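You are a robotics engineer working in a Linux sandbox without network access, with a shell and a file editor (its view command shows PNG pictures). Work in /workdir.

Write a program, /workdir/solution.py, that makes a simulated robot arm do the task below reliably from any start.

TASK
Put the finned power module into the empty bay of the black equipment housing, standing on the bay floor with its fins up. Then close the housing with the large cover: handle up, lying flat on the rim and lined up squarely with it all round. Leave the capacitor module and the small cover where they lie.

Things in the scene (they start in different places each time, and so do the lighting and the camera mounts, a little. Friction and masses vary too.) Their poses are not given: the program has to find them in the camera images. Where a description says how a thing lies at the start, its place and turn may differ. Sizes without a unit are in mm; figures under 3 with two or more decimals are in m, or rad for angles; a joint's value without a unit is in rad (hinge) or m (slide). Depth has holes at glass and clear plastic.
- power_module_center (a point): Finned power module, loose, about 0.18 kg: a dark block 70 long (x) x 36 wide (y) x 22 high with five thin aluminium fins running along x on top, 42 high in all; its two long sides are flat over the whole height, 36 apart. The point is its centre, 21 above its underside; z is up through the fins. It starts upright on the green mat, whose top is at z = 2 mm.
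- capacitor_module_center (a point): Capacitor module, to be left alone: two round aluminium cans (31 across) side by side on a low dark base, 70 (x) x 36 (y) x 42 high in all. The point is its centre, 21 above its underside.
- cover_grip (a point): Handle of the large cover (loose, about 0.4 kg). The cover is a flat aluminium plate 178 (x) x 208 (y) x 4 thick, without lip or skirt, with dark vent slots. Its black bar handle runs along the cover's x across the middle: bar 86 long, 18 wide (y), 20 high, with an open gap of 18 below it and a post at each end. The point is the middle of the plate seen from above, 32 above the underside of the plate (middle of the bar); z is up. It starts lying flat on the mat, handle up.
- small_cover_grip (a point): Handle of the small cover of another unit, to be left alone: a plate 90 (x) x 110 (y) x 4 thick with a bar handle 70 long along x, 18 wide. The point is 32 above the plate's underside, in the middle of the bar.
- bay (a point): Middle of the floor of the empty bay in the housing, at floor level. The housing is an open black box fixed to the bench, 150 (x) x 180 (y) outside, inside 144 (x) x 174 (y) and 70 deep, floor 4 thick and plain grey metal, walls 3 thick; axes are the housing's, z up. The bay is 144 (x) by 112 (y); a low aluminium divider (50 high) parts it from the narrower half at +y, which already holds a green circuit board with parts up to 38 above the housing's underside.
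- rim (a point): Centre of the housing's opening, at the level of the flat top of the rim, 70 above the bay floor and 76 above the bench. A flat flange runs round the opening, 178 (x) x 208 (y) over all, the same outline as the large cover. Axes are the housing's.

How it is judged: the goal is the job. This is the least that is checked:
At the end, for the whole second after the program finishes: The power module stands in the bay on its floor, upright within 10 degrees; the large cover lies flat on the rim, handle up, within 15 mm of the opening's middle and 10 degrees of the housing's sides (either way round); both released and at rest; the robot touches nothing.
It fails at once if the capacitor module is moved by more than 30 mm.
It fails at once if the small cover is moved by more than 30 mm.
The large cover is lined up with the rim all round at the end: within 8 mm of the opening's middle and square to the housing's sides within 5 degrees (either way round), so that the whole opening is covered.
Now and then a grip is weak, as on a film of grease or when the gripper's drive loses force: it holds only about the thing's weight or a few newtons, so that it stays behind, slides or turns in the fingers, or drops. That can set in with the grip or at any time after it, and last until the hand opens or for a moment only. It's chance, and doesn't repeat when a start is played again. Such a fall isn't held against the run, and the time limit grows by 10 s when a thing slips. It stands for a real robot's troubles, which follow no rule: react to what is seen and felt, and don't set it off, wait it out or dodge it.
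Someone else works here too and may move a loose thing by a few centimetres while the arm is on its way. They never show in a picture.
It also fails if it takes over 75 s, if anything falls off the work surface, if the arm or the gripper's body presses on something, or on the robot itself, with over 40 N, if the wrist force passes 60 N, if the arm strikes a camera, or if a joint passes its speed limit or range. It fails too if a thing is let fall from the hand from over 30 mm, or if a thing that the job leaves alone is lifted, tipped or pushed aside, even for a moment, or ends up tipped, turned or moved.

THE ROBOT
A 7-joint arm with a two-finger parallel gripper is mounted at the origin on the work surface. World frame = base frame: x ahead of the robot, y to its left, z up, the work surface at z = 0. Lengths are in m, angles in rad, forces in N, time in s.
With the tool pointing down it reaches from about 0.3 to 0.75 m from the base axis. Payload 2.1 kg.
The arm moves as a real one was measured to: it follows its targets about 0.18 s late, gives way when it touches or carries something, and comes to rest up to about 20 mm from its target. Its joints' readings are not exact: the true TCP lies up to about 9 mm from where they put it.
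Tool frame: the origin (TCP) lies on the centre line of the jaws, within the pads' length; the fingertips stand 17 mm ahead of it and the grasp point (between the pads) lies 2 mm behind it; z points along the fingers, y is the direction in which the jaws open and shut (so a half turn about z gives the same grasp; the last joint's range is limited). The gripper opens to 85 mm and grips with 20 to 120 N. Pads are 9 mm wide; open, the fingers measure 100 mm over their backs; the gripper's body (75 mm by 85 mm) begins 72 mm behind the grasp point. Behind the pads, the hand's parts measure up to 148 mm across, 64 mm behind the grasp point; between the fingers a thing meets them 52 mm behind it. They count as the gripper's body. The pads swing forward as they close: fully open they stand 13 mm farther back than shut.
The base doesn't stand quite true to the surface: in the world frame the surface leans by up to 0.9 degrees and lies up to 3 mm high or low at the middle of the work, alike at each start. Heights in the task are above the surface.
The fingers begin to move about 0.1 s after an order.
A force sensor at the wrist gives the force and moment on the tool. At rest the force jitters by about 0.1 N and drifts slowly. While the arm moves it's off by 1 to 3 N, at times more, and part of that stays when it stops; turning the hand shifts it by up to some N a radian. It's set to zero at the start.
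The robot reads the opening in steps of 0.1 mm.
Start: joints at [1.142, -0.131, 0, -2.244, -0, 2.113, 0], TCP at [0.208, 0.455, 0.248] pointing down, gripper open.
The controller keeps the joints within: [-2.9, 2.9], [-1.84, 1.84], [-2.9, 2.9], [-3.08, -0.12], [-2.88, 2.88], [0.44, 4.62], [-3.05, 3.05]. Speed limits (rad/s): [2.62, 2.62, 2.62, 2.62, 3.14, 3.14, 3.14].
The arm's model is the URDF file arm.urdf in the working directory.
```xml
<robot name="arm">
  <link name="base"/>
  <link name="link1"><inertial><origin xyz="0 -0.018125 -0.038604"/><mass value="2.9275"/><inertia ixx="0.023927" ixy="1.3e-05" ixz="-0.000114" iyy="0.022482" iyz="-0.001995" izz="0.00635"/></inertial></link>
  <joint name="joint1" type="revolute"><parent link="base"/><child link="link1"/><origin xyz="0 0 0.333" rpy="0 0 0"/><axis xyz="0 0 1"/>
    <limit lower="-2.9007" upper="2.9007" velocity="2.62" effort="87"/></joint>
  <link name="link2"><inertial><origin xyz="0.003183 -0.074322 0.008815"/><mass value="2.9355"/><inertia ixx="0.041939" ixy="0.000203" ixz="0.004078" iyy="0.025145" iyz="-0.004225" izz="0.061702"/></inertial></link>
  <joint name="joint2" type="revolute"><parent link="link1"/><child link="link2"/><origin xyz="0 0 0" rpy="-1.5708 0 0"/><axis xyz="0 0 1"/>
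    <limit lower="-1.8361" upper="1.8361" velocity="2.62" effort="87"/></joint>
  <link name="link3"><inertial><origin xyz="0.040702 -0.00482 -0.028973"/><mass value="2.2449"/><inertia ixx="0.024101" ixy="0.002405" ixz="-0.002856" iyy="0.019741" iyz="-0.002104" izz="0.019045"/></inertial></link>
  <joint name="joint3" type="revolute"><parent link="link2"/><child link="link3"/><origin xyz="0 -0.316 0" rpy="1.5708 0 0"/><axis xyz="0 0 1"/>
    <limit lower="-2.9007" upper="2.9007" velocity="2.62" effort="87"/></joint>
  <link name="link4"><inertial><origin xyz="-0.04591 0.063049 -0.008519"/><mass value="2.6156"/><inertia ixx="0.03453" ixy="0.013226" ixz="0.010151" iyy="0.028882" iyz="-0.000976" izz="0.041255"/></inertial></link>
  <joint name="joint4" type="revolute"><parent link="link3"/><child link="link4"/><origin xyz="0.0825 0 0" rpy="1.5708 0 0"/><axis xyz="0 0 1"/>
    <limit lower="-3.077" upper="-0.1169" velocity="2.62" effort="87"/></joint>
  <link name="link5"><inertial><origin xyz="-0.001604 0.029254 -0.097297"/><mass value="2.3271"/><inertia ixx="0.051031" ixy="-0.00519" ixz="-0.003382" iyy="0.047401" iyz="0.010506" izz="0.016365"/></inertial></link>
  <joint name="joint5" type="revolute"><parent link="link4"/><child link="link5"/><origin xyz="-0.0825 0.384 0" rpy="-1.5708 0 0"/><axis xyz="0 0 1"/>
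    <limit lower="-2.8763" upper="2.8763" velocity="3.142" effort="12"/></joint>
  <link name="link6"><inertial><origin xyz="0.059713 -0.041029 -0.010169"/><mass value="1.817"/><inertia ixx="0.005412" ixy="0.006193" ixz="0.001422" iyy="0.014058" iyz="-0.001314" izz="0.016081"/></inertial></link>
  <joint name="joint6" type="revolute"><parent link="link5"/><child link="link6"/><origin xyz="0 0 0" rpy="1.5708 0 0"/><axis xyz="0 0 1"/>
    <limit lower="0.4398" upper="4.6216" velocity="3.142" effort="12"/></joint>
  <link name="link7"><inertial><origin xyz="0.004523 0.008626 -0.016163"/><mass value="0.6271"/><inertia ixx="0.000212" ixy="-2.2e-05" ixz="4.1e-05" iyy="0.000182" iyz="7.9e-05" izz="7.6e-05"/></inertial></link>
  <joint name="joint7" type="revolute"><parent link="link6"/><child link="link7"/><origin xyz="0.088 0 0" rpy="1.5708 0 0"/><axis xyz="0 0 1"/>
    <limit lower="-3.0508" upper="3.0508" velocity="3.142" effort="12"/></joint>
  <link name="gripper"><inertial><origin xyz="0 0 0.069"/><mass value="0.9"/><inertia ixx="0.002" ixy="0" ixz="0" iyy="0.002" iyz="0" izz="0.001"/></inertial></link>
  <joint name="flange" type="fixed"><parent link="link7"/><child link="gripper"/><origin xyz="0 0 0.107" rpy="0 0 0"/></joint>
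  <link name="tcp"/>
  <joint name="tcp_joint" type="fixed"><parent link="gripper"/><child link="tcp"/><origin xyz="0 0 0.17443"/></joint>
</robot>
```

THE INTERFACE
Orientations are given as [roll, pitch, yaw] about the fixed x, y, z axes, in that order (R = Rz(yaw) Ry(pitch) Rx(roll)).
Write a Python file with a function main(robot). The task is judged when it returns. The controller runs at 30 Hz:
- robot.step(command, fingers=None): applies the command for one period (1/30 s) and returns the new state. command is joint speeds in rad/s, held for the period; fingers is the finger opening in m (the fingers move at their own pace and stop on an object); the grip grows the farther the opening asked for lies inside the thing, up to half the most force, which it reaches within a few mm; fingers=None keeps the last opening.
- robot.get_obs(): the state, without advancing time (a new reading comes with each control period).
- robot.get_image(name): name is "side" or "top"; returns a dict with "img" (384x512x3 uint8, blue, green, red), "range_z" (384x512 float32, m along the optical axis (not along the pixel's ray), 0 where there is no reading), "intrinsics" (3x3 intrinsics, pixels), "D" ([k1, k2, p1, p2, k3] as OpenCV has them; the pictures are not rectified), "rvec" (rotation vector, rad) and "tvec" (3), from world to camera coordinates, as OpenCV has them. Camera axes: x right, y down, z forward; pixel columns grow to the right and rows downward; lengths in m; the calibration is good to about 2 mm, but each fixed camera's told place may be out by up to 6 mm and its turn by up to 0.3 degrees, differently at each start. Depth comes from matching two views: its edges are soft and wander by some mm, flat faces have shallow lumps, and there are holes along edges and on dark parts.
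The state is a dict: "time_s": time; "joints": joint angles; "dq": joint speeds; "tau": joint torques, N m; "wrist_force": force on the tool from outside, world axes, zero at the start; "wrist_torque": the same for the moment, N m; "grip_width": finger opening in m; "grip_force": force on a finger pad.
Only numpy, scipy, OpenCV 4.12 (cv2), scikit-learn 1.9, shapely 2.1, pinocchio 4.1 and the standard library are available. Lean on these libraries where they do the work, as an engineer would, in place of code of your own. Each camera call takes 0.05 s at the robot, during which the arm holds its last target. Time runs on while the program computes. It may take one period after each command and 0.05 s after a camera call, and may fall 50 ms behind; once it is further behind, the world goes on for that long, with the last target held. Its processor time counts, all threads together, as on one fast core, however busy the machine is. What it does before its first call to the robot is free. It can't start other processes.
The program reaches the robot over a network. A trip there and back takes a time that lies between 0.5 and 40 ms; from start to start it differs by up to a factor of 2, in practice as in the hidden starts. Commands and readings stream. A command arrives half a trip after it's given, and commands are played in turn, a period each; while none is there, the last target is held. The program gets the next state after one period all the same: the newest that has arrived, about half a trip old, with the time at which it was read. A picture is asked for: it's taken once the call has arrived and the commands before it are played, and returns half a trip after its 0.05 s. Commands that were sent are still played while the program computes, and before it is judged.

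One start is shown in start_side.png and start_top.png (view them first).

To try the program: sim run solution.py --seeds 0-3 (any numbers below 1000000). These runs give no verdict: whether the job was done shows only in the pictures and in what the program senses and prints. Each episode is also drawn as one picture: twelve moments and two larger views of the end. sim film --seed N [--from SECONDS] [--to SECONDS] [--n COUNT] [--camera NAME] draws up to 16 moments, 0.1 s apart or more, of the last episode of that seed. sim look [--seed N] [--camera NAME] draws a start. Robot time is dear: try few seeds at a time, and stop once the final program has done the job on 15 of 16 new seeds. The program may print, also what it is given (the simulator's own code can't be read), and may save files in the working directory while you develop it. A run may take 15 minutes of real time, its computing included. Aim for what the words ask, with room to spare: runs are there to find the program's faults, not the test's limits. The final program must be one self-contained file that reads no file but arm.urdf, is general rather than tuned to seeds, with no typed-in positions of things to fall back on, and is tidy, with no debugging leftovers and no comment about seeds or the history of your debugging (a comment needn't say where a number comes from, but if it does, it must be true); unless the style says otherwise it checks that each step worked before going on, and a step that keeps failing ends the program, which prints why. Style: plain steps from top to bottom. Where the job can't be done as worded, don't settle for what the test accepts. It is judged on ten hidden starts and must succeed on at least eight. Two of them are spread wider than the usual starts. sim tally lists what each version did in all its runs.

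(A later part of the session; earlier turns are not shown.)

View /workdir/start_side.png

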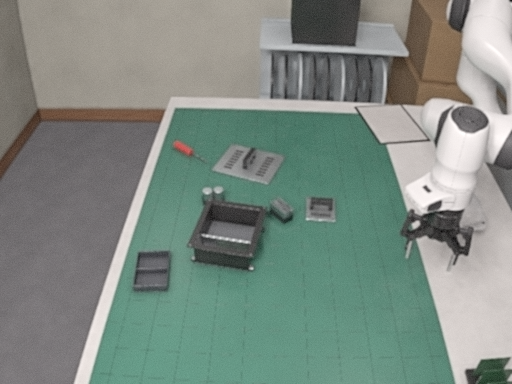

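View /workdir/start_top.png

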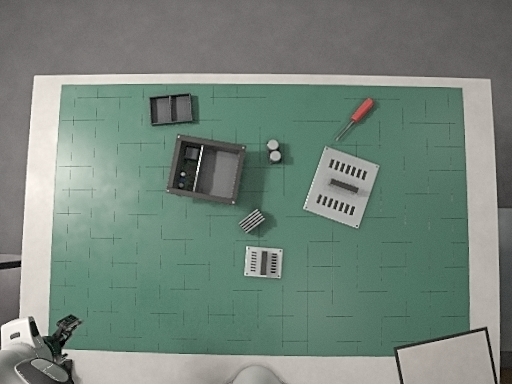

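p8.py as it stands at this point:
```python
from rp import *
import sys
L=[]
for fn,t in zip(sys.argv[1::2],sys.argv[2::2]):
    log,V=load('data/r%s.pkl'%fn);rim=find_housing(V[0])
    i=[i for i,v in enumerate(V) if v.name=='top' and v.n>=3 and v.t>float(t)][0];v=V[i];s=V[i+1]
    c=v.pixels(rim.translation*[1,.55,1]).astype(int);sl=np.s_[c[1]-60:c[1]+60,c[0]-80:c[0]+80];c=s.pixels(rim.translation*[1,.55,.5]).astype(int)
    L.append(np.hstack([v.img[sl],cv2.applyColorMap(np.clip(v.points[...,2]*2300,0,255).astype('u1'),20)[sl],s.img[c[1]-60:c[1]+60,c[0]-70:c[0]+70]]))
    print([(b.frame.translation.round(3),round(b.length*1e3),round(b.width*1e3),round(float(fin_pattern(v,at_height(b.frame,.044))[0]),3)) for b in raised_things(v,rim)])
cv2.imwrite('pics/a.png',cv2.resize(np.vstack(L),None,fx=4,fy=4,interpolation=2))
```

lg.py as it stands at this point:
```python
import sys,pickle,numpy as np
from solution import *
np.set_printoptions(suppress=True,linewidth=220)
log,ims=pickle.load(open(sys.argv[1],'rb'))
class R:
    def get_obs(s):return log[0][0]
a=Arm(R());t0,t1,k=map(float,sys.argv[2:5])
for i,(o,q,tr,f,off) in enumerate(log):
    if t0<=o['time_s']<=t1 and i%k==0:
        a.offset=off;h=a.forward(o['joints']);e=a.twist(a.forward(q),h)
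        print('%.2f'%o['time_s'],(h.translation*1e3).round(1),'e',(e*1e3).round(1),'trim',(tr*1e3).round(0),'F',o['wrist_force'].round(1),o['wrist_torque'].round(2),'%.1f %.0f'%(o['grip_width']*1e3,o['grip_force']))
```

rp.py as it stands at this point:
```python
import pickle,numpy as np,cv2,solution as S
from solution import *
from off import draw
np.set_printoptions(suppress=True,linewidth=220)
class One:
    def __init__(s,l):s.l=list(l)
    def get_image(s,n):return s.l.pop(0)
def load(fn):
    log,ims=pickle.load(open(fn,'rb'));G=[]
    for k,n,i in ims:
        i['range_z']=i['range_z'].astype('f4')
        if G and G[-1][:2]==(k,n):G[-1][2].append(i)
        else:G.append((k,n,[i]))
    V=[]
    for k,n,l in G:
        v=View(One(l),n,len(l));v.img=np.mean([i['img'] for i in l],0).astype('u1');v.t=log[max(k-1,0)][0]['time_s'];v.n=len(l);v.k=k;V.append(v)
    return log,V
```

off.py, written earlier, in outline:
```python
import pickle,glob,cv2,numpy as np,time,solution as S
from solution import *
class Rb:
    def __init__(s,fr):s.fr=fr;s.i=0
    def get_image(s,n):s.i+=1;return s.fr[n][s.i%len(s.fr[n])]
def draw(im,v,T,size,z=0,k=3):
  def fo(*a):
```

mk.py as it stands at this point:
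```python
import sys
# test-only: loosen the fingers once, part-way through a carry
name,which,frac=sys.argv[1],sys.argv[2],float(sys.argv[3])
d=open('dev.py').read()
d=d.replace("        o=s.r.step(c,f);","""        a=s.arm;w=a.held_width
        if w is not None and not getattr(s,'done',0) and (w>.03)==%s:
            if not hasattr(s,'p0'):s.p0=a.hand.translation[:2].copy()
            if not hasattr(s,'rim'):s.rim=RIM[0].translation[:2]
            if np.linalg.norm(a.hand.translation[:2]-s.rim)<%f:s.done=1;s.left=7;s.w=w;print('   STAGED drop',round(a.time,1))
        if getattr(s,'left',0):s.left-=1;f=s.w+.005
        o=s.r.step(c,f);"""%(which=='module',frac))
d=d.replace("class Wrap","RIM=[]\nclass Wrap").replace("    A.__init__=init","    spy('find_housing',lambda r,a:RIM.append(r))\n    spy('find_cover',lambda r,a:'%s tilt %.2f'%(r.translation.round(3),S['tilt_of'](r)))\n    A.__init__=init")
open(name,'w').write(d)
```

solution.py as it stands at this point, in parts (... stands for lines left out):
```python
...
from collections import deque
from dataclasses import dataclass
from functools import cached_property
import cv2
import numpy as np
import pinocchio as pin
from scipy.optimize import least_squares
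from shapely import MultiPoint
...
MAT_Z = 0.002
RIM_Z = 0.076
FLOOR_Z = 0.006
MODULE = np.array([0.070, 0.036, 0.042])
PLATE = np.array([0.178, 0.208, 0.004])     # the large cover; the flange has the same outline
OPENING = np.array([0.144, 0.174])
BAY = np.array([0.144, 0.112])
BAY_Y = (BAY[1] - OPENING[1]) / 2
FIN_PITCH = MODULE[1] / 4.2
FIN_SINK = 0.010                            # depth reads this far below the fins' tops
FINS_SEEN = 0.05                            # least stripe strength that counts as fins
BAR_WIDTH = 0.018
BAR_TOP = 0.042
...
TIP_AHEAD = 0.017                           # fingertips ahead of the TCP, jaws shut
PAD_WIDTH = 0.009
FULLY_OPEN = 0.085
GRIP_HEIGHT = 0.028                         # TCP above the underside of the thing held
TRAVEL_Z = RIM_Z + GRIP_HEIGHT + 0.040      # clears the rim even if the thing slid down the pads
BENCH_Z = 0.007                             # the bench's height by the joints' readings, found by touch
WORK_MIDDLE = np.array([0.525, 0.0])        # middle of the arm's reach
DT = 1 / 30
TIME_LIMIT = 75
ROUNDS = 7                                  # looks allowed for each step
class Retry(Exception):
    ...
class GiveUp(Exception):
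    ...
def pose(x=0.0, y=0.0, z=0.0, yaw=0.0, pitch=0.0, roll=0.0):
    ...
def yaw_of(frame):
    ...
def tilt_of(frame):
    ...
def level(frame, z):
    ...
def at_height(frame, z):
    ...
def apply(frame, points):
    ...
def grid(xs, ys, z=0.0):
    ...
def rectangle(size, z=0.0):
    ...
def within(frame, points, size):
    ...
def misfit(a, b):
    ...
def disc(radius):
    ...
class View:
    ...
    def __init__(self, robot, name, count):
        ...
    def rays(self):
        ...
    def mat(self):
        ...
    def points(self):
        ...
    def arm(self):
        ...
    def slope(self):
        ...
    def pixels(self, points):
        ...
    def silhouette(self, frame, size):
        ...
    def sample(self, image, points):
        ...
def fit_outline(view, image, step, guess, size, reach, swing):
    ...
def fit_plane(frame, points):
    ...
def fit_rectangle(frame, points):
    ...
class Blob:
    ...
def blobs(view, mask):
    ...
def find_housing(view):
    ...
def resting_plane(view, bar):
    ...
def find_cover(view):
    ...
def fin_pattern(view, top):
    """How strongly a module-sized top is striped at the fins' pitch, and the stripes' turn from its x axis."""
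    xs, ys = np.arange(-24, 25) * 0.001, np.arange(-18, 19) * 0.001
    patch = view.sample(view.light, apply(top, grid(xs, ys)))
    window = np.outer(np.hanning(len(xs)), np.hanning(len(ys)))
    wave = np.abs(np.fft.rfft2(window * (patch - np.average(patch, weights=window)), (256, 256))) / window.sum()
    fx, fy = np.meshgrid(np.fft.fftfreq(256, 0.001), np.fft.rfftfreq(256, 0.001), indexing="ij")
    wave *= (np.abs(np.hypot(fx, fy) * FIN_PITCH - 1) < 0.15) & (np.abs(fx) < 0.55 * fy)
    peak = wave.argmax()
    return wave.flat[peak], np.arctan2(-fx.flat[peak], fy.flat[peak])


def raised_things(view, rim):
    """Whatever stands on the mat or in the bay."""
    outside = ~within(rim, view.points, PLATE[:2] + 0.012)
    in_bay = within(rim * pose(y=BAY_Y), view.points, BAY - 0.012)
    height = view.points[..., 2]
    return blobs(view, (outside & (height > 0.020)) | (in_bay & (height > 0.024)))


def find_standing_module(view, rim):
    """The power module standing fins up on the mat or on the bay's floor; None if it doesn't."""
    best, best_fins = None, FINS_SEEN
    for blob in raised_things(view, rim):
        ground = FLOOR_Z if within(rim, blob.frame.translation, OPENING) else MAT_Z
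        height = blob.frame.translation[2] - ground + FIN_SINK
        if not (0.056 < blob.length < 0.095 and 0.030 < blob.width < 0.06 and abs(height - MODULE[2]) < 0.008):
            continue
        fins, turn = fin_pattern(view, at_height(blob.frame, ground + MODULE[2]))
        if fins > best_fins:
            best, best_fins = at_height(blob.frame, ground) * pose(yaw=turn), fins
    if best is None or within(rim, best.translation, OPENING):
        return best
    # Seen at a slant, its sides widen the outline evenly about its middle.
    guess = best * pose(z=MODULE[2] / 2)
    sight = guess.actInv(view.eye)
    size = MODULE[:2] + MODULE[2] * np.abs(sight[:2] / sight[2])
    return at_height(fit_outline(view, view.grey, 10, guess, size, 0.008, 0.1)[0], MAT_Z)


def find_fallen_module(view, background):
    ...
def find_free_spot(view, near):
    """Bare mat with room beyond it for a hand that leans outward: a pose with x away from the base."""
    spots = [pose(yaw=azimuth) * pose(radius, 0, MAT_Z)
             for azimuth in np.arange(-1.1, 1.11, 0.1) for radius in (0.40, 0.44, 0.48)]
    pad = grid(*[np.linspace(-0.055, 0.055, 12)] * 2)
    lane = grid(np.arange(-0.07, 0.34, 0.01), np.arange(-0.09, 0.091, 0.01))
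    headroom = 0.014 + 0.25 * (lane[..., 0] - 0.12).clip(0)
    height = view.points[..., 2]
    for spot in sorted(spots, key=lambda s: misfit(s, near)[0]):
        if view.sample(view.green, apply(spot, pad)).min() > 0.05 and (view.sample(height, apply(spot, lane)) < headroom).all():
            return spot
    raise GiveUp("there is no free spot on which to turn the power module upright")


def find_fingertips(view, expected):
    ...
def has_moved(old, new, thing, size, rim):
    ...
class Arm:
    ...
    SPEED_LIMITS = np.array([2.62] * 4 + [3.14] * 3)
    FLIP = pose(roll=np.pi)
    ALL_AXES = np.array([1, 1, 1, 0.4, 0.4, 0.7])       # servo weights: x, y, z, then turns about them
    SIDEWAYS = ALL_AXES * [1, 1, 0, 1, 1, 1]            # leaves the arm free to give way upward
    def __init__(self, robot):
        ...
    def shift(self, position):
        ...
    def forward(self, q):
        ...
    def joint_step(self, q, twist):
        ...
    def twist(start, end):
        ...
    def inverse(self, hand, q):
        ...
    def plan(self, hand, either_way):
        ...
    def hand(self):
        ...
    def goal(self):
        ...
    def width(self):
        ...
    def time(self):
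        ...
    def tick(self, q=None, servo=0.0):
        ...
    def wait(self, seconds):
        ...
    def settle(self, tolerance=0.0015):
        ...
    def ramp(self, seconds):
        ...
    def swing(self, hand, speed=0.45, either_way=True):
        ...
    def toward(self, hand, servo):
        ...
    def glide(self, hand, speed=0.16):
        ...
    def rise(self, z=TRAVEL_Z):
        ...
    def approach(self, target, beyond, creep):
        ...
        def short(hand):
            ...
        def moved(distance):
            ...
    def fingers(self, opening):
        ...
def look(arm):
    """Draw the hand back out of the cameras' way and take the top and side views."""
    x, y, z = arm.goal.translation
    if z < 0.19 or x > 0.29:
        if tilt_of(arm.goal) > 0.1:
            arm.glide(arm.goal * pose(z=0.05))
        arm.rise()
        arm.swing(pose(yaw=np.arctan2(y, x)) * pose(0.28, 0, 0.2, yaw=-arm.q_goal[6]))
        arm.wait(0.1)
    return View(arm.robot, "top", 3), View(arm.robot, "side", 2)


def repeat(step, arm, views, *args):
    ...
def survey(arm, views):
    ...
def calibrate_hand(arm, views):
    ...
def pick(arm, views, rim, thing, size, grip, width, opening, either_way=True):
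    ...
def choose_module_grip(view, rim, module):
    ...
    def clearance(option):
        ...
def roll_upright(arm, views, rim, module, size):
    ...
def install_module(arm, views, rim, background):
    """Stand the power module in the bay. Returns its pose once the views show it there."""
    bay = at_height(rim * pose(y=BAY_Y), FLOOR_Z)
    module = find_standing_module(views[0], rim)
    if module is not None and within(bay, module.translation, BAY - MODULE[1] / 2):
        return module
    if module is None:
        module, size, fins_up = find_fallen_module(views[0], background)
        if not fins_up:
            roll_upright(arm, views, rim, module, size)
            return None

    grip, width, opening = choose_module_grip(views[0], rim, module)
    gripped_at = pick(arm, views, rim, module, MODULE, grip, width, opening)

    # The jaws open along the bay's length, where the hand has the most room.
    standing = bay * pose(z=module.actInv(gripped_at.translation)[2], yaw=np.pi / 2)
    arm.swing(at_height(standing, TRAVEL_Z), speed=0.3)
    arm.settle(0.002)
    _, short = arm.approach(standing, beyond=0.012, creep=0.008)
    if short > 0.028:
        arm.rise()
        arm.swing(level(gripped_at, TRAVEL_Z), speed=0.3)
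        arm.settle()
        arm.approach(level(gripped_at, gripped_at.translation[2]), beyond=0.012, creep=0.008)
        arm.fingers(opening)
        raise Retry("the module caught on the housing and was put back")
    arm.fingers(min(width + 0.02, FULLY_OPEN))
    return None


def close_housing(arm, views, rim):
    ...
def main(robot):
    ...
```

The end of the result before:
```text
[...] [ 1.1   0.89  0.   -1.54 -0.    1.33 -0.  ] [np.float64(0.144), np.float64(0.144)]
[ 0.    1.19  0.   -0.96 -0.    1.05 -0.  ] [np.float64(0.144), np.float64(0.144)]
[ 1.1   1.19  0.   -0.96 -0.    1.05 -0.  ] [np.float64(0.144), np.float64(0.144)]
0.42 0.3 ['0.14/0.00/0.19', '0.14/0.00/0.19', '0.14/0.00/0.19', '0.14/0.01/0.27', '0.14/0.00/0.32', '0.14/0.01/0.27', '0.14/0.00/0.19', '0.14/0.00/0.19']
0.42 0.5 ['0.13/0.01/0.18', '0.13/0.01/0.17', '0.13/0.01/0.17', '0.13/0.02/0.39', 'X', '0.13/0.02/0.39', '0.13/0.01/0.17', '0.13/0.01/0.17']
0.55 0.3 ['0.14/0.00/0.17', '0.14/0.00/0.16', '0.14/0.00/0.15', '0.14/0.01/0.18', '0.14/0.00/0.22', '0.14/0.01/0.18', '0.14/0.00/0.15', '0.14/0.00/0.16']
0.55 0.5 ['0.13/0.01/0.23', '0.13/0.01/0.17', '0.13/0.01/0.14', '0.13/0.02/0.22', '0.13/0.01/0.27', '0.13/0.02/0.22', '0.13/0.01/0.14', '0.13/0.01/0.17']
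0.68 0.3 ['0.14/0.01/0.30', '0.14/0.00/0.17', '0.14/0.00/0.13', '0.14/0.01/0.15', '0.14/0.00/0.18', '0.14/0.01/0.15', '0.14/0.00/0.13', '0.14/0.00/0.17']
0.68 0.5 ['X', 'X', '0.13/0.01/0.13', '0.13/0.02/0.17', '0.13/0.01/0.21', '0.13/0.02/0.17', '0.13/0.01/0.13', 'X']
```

```bash
cd /workdir; sed -i 's/0.056 < blob.length < 0.095/0.056 < blob.length < 0.105/' solution.py; sed -i "s|spy('find_housing'|spy('find_fallen_module',lambda r,a:'%s tilt %.2f yaw %.2f %s'%(r[0].translation.round(3),S['tilt_of'](r[0]),S['yaw_of'](r[0]),r[1:]))\\\\n    spy('find_housing'|" mk.py; python mk.py t_mod.py module 0.15; python mk.py t_mod2.py module 0.20;python mk.py t_cov.py cover 0.28; sim run t_mod.py --seeds 4-7 | grep -v drawn; sim run t_cov.py --seeds 1-2
```

```text
seed 4: ran (29.7 s, 0.05 s of it while the program computed)
  peaks (forces smoothed over 0.04 s; joint_speed as a share of its limit): {'wrist_N': 8.49, 'joint_speed': 0.65}
  printed:
       calibrate_hand [ 5.9 -3.2  7. ]
       appr t=6.5 False -0.6 xy [ 0.2 -0.2]
       STAGED drop 9.8
    10 s, install_module: it slipped out of the fingers
       install_module in bay [ 0.4 24.4]
       find_cover [ 0.577 -0.202  0.002] tilt 0.00
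       appr t=16.0 False -0.1 xy [-0.5  0.2]
       appr t=22.8 True -0.6 xy [1.4 1. ]
       fit_outline held [ 3.3 -0.7] edge 0.194
       appr t=25.6 True -0.7 xy [0.2 0.2]
       fit_outline held [-1.7 -1.7] edge 0.194
       find_cover [0.487 0.288 0.076] tilt 0.00
    Done: module in the bay, cover 2.9 mm and 0.3 degrees off the rim
    data/r9186353.pkl
seed 5: ran (38.15 s, 0.05 s of it while the program computed)
  peaks (forces smoothed over 0.04 s; joint_speed as a share of its limit): {'wrist_N': 6.85, 'joint_speed': 0.65}
  printed:
       calibrate_hand [ 2.7 -4.7  7. ]
       appr t=6.2 False 0.1 xy [-0.2 -0.3]
       STAGED drop 8.9
    9 s, install_module: it slipped out of the fingers
       find_fallen_module [ 0.531 -0.151  0.044] tilt 0.28 yaw -1.80 (array([0.07 , 0.036, 0.042]), True)
       appr t=14.5 False 0.2 xy [ 0.4 -0.9]
       appr t=20.3 True -3.1 xy [ 1.1 -0.8]
       install_module in bay [ 0.9 -3.4]
       find_cover [0.473 0.318 0.002] tilt 0.00
       appr t=27.6 False 0.2 xy [-0.8 -0.2]
       appr t=34.1 True -0.3 xy [ 2.  -0.5]
       fit_outline held [1.7 1.7] edge 0.089
       find_cover [ 0.492 -0.188  0.076] tilt 0.00
    Done: module in the bay, cover 2.7 mm and 0.1 degrees off the rim
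    data/r9209022.pkl
seed 6: ran (54.73 s)
  peaks (forces smoothed over 0.04 s; joint_speed as a share of its limit): {'wrist_N': 25.96, 'joint_speed': 0.66}
  printed:
       calibrate_hand [ 2.  -0.2  7. ]
       appr t=6.2 False 0.2 xy [-0.8  0. ]
       STAGED drop 8.8
    9 s, install_module: it slipped out of the fingers
       find_fallen_module [ 0.508 -0.309  0.011] tilt 0.14 yaw -1.77 (array([0.042, 0.07 , 0.036]), False)
       appr t=14.4 True 48.6 xy [ 0.1 -2.5]
    14 s, install_module: the hand met something on its way down
       find_fallen_module [ 0.509 -0.308  0.011] tilt 0.13 yaw 1.42 (array([0.042, 0.07 , 0.036]), False)
       appr t=22.1 True 47.5 xy [ 0.4 -1.4]
    22 s, install_module: the hand met something on its way down
       find_fallen_module [ 0.507 -0.307  0.011] tilt 0.11 yaw 1.41 (array([0.042, 0.07 , 0.036]), False)
       appr t=28.4 True 47.9 xy [ 0.4 -1.7]
    28 s, install_module: the hand met something on its way down
       find_fallen_module [ 0.508 -0.31   0.011] tilt 0.16 yaw -1.79 (array([0.042, 0.07 , 0.036]), False)
       appr t=36.4 True 48.6 xy [ 0.1 -0.7]
    36 s, install_module: the hand met something on its way down
       find_fallen_module [ 0.507 -0.307  0.011] tilt 0.11 yaw 1.44 (array([0.042, 0.07 , 0.036]), False)
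       appr t=44.5 True 47.7 xy [ 0.7 -1. ]
    45 s, install_module: the hand met something on its way down
       find_fallen_module [ 0.509 -0.308  0.01 ] tilt 0.15 yaw 1.41 (array([0.042, 0.07 , 0.036]), False)
       appr t=50.8 True 50.4 xy [ 1.4 -0.3]
    51 s, install_module: the hand met something on its way down
    Stopped: install_module keeps failing: the hand met something on its way down
    data/r9265408.pkl
seed 7: ran (25.77 s)
  peaks (forces smoothed over 0.04 s; joint_speed as a share of its limit): {'wrist_N': 9.63, 'joint_speed': 0.66}
  printed:
       calibrate_hand [2.  0.1 7. ]
       appr t=6.3 False 0.0 xy [ 0.1 -0.7]
       STAGED drop 9.3
    10 s, install_module: it slipped out of the fingers
       find_fallen_module [ 0.628 -0.267  0.01 ] tilt 0.05 yaw -1.67 (array([0.042, 0.07 , 0.036]), False)
       appr t=16.0 False -0.2 xy [-0.5  0.2]
       appr t=23.8 True -0.5 xy [-0.  0.]
    Stopped: the arm can't reach [ 0.386 -0.325  0.035]
    data/r9178218.pkl
4 run
seed 1: ran (43.88 s)
  peaks (forces smoothed over 0.04 s; joint_speed as a share of its limit): {'wrist_N': 8.23, 'joint_speed': 0.65}
  printed:
       calibrate_hand [ 7. -9.  7.]
       appr t=6.4 False -0.1 xy [0.3 0.1]
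       appr t=13.2 True -0.0 xy [0.8 0.2]
       install_module in bay [ 0.2 -3.3]
       find_cover [ 0.554 -0.236  0.002] tilt 0.00
       appr t=20.8 False -0.0 xy [-0.2  0.1]
       STAGED drop 23.9
    24 s, close_housing: it slipped out of the fingers
       find_cover [0.645 0.116 0.002] tilt 0.00
       appr t=30.5 False -0.2 xy [-0.5 -0.4]
       appr t=36.4 True -1.6 xy [1.1 1.2]
       fit_outline held [3.3 3.3] edge 0.159
       appr t=39.5 True -1.6 xy [0.6 0.5]
       fit_outline held [0. 0.] edge 0.153
       find_cover [0.559 0.353 0.076] tilt 0.00
    Done: module in the bay, cover 0.1 mm and 0.3 degrees off the rim
    data/r9389237.pkl
seed 2: ran (52.66 s)
  peaks (forces smoothed over 0.04 s; joint_speed as a share of its limit): {'wrist_N': 6.21, 'joint_speed': 0.64}; upsets: ['power_module was moved 19 mm at 1.4 s']
  printed:
       calibrate_hand [-7. -3.  7.]
    5 s, install_module: it was moved while the arm was on its way
       appr t=10.8 False -0.3 xy [-0.4 -0.2]
       appr t=16.8 True -0.9 xy [0.9 0.6]
       install_module in bay [-4.6  6.4]
       find_cover [ 0.515 -0.244  0.002] tilt 0.00
       appr t=24.5 False 0.0 xy [ 0.  -0.4]
       STAGED drop 27.8
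    28 s, close_housing: it slipped out of the fingers
       find_cover [0.597 0.079 0.002] tilt 0.00
       appr t=34.4 False 0.1 xy [-0.5 -0.6]
    36 s, close_housing: it slipped out of the fingers
       find_cover [0.599 0.08  0.002] tilt 0.00
       appr t=42.5 False 0.2 xy [-0.5 -0.1]
       appr t=48.2 True 0.5 xy [2.6 1.9]
       fit_outline held [1.  1.7] edge 0.180
       find_cover [0.594 0.333 0.076] tilt 0.00
    Done: module in the bay, cover 2.5 mm and 0.5 degrees off the rim
    data/r9441685.pkl
seed 1 drawn, picture: /workdir/pics/film_53_1.png
seed 2 drawn, picture: /workdir/pics/film_53_2.png
2 run
```

```bash
cd /workdir; python p8.py 9265408 9.5 9178218 10 9186353 10 >/dev/null; sim film --seed 7 --from 14 --to 26 --n 12; python lg.py data/r9265408.pkl 13.9 14.9 2
```

View /workdir/pics/a.png

```text
picture: /workdir/pics/part_0_7.png
13.91 [ 511.3 -291.4  132.1] e [-1.4  4.7 22.8  2.   9.1  0.7] trim [  0.  -4.   0. -13.   2. -12.] F [-0.7 -1.   0.7] [ 0.13 -0.15  0.03] 85.0 0
13.97 [ 512.  -291.9  125.9] e [-0.4  5.1 23.3  1.6  8.8  1.2] trim [  1.  -6.   0. -13.   1. -12.] F [-0.8 -0.5 -0. ] [ 0.15 -0.15  0.04] 85.0 0
14.04 [ 512.8 -293.   118.8] e [ 0.7  4.8 22.8  1.3  7.9  1.7] trim [  0.  -7.   0. -13.  -0. -12.] F [-0.2 -1.1  0.4] [ 0.15 -0.18  0.04] 85.0 0
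14.11 [ 513.1 -295.   111.2] e [ 1.4  3.7 21.7  1.2  7.2  1.5] trim [ -1.  -8.   0. -14.  -1. -13.] F [-0.9 -0.7  0.7] [ 0.13 -0.18  0.03] 85.0 0
14.18 [ 513.  -297.4  103.5] e [ 1.5  2.2 20.6  1.2  6.7  1.1] trim [ -1.  -7.   0. -14.  -2. -13.] F [ 0.1 -0.7  0.5] [ 0.13 -0.18  0.03] 85.0 0
14.24 [ 512.3 -299.8   95.9] e [ 1.1  0.6 19.7  1.2  6.4  0.3] trim [ -1.  -6.   0. -14.  -2. -13.] F [-0.2 -1.4  0.4] [ 0.11 -0.16  0.03] 85.0 0
14.31 [ 511.5 -301.7   88.6] e [ 0.6 -0.5 19.   1.2  6.1 -0.5] trim [ -1.  -5.   0. -14.  -3. -13.] F [-0.8 -0.6  0.4] [ 0.12 -0.15  0.05] 85.0 0
14.38 [ 510.8 -302.9   81.8] e [ 0.2 -0.8 18.7  0.9  5.5 -1. ] trim [ -1.  -4.   0. -14.  -4. -12.] F [-0.9 -1.7  0.4] [ 0.11 -0.15  0.03] 85.0 0
14.44 [ 511.3 -303.2   81. ] e [ 0.1 -2.5  6.2 -1.4  3.8 -2. ] trim [ -1.  -3.   0. -14.  -4. -12.] F [-0.3  0.1  2.7] [ 0.16 -0.23  0.05] 85.0 0
14.51 [ 512.2 -303.4   80.2] e [ 0.9 -2.9  4.9 -4.   0.2 -1.4] trim [ -2.  -3.   0. -13.  -3. -11.] F [-2.1  0.6 18.6] [ 0.1   1.47 -0.07] 85.0 11
14.57 [ 512.4 -303.6   81. ] e [ 1.1 -3.4  2.9 -5.1 -0.8 -0.7] trim [ -2.  -1.   0. -12.  -3. -11.] F [-0.6 -1.   1.3] [ 0.14 -0.14  0.03] 85.0 0
14.64 [ 512.4 -303.5   80.7] e [ 0.8 -4.  -3.2 -4.9 -0.7 -0.6] trim [ -3.  -0.   0. -11.  -3. -11.] F [ 0.3 -1.5  2.8] [-0.08 -0.17  0.09] 85.0 1
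14.71 [ 512.4 -303.4   80.7] e [  0.4  -5.1 -11.6  -5.   -0.6  -0.5] trim [ -3.   1.   0. -11.  -3. -11.] F [ 0.4 -1.8  2.3] [-0.08 -0.19  0.09] 85.0 1
14.78 [ 512.8 -303.3   81.4] e [  0.4  -6.2 -20.6  -5.5  -1.7  -0.1] trim [ -3.   3.   0. -10.  -2. -11.] F [-0.8 -1.3 -0.3] [ 0.11 -0.12  0.03] 85.0 0
14.84 [ 513.8 -302.8   83.3] e [  1.   -6.9 -28.   -6.7  -3.9   1.4] trim [ -4.   5.   0.  -9.  -2. -12.] F [-0.7 -1.3 -0.9] [ 0.12 -0.16  0.04] 85.0 0
```

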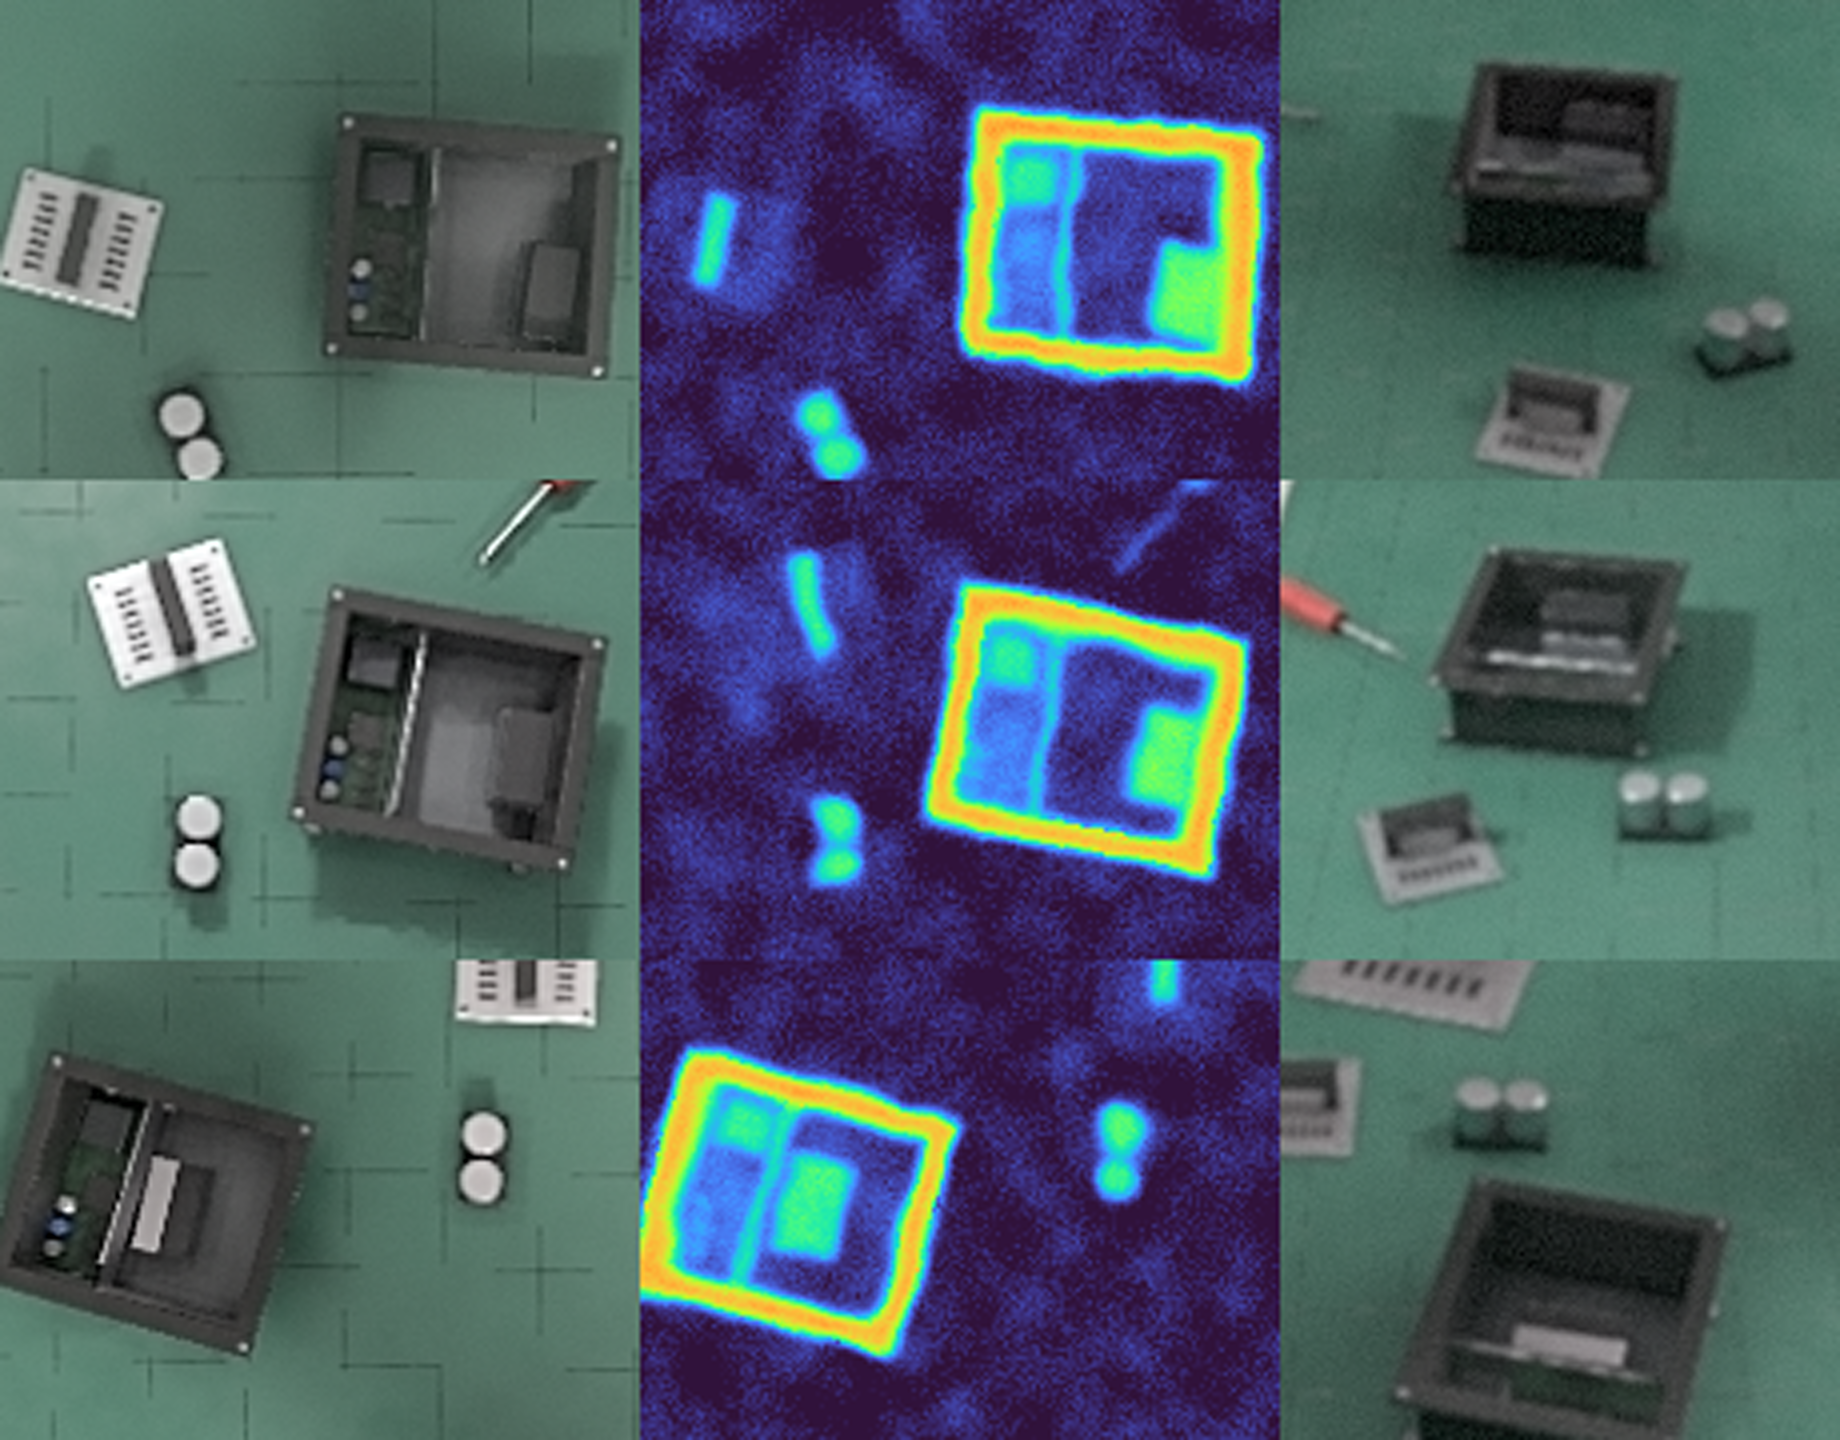

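```bash
cd /workdir; python - <<'E'
s=open('solution.py').read()
def rep(a,b,new):
    global s
    i=s.index(a);j=s.index(b,i) if b else len(s);s=s[:i]+new+s[j:]
def sub(a,b):
    global s
    assert a in s,a
    s=s.replace(a,b)
rep("    wave *= (np.abs","def raised_things",'''    band = (np.abs(np.hypot(fx, fy) * FIN_PITCH - 1) < 0.15) & (np.abs(fx) < 0.55 * fy)
    row, col = np.unravel_index((wave * band).argmax(), wave.shape)
    # A lone edge is stronger still at half the frequency; stripes are not.
    at_half = wave[round(128 * 0.001 * fx[row, col]), col // 2]
    return wave[row, col] - at_half, np.arctan2(-fx[row, col], fy[row, col])


''')
sub("(0.40, 0.44, 0.48)","(0.37, 0.40, 0.43)")
sub("arm.glide(arm.goal * pose(z=0.05))","arm.glide(arm.goal * pose(z=0.035))")
sub("arm.swing(at_height(standing, TRAVEL_Z), speed=0.3)","arm.swing(at_height(standing, TRAVEL_Z), speed=0.2)")
open('solution.py','w').write(s)
E
cat > p10.py <<'E'
from rp import *
import glob
from off import fs,Rb
pos=[];neg=[]
def go(v,rim,tag):
    r=sorted([(float(fin_pattern(v,at_height(b.frame,.048 if within(rim,b.frame.translation,OPENING) else .044))[0]),b.width,bool(within(rim,b.frame.translation,OPENING))) for b in raised_things(v,rim)])
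    if tag:print(tag,np.round(r,3).tolist())
    else:pos.append(r[-1][0]);neg.append(r[-2][0])
for fn in fs:
    v=View(Rb(pickle.load(open(fn,'rb'))),'top',3);go(v,find_housing(v),None)
for fn in sorted(glob.glob('data/r*')):
    try:log,V=load(fn)
    except Exception:continue
    rim=find_housing(V[0]);go(V[0],rim,None)
    v=[v for v in V if v.name=='top' and v.n>=3 and v.t>9][0]
    bad=fn[6:13] in('8812228','8857007','9186353','9209022','9265408','9178218');go(v,rim,bad and fn)
    if bad:f=find_fallen_module(v,survey(None,V)[1]);print('   ',yaw_of(f[0]),f[1:])
print(np.sort(pos).round(3)[:20],np.sort(neg).round(3)[-20:])
E
python p10.py
```

```text
data/r8812228.pkl [[-0.049, 0.024, 0.0], [-0.039, 0.03, 0.0], [-0.039, 0.021, 0.0]]
    -1.8006923541486186 (array([0.07 , 0.036, 0.042]), True)
data/r8857007.pkl [[-0.075, 0.022, 0.0], [-0.058, 0.026, 0.0], [-0.026, 0.04, 0.0], [0.022, 0.053, 1.0]]
    0.4102632980258288 (array([0.042, 0.036, 0.07 ]), False)
data/r9178218.pkl [[-0.063, 0.025, 0.0], [-0.048, 0.025, 0.0], [-0.022, 0.036, 0.0], [-0.003, 0.039, 1.0]]
    -1.671953135543986 (array([0.042, 0.07 , 0.036]), False)
data/r9186353.pkl [[-0.145, 0.051, 1.0], [-0.08, 0.035, 0.0], [-0.072, 0.022, 0.0], [-0.038, 0.027, 0.0]]
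    -1.7780516037392309 (array([0.042, 0.07 , 0.036]), False)
data/r9209022.pkl [[-0.049, 0.024, 0.0], [-0.039, 0.03, 0.0], [-0.039, 0.021, 0.0]]
    -1.8007132639157424 (array([0.07 , 0.036, 0.042]), True)
data/r9265408.pkl [[-0.07, 0.022, 0.0], [-0.044, 0.027, 0.0], [-0.041, 0.034, 0.0], [-0.008, 0.039, 1.0]]
    -1.7733016485990798 (array([0.042, 0.07 , 0.036]), False)
[0.073 0.073 0.073 0.074 0.078 0.091 0.096 0.108 0.109 0.11  0.11  0.111 0.113 0.117 0.119 0.12  0.121 0.121 0.123 0.125] [-0.032 -0.032 -0.032 -0.032 -0.031 -0.03  -0.028 -0.027 -0.027 -0.024 -0.024 -0.023 -0.02  -0.02  -0.019 -0.018 -0.013 -0.005  0.001  0.012]
```

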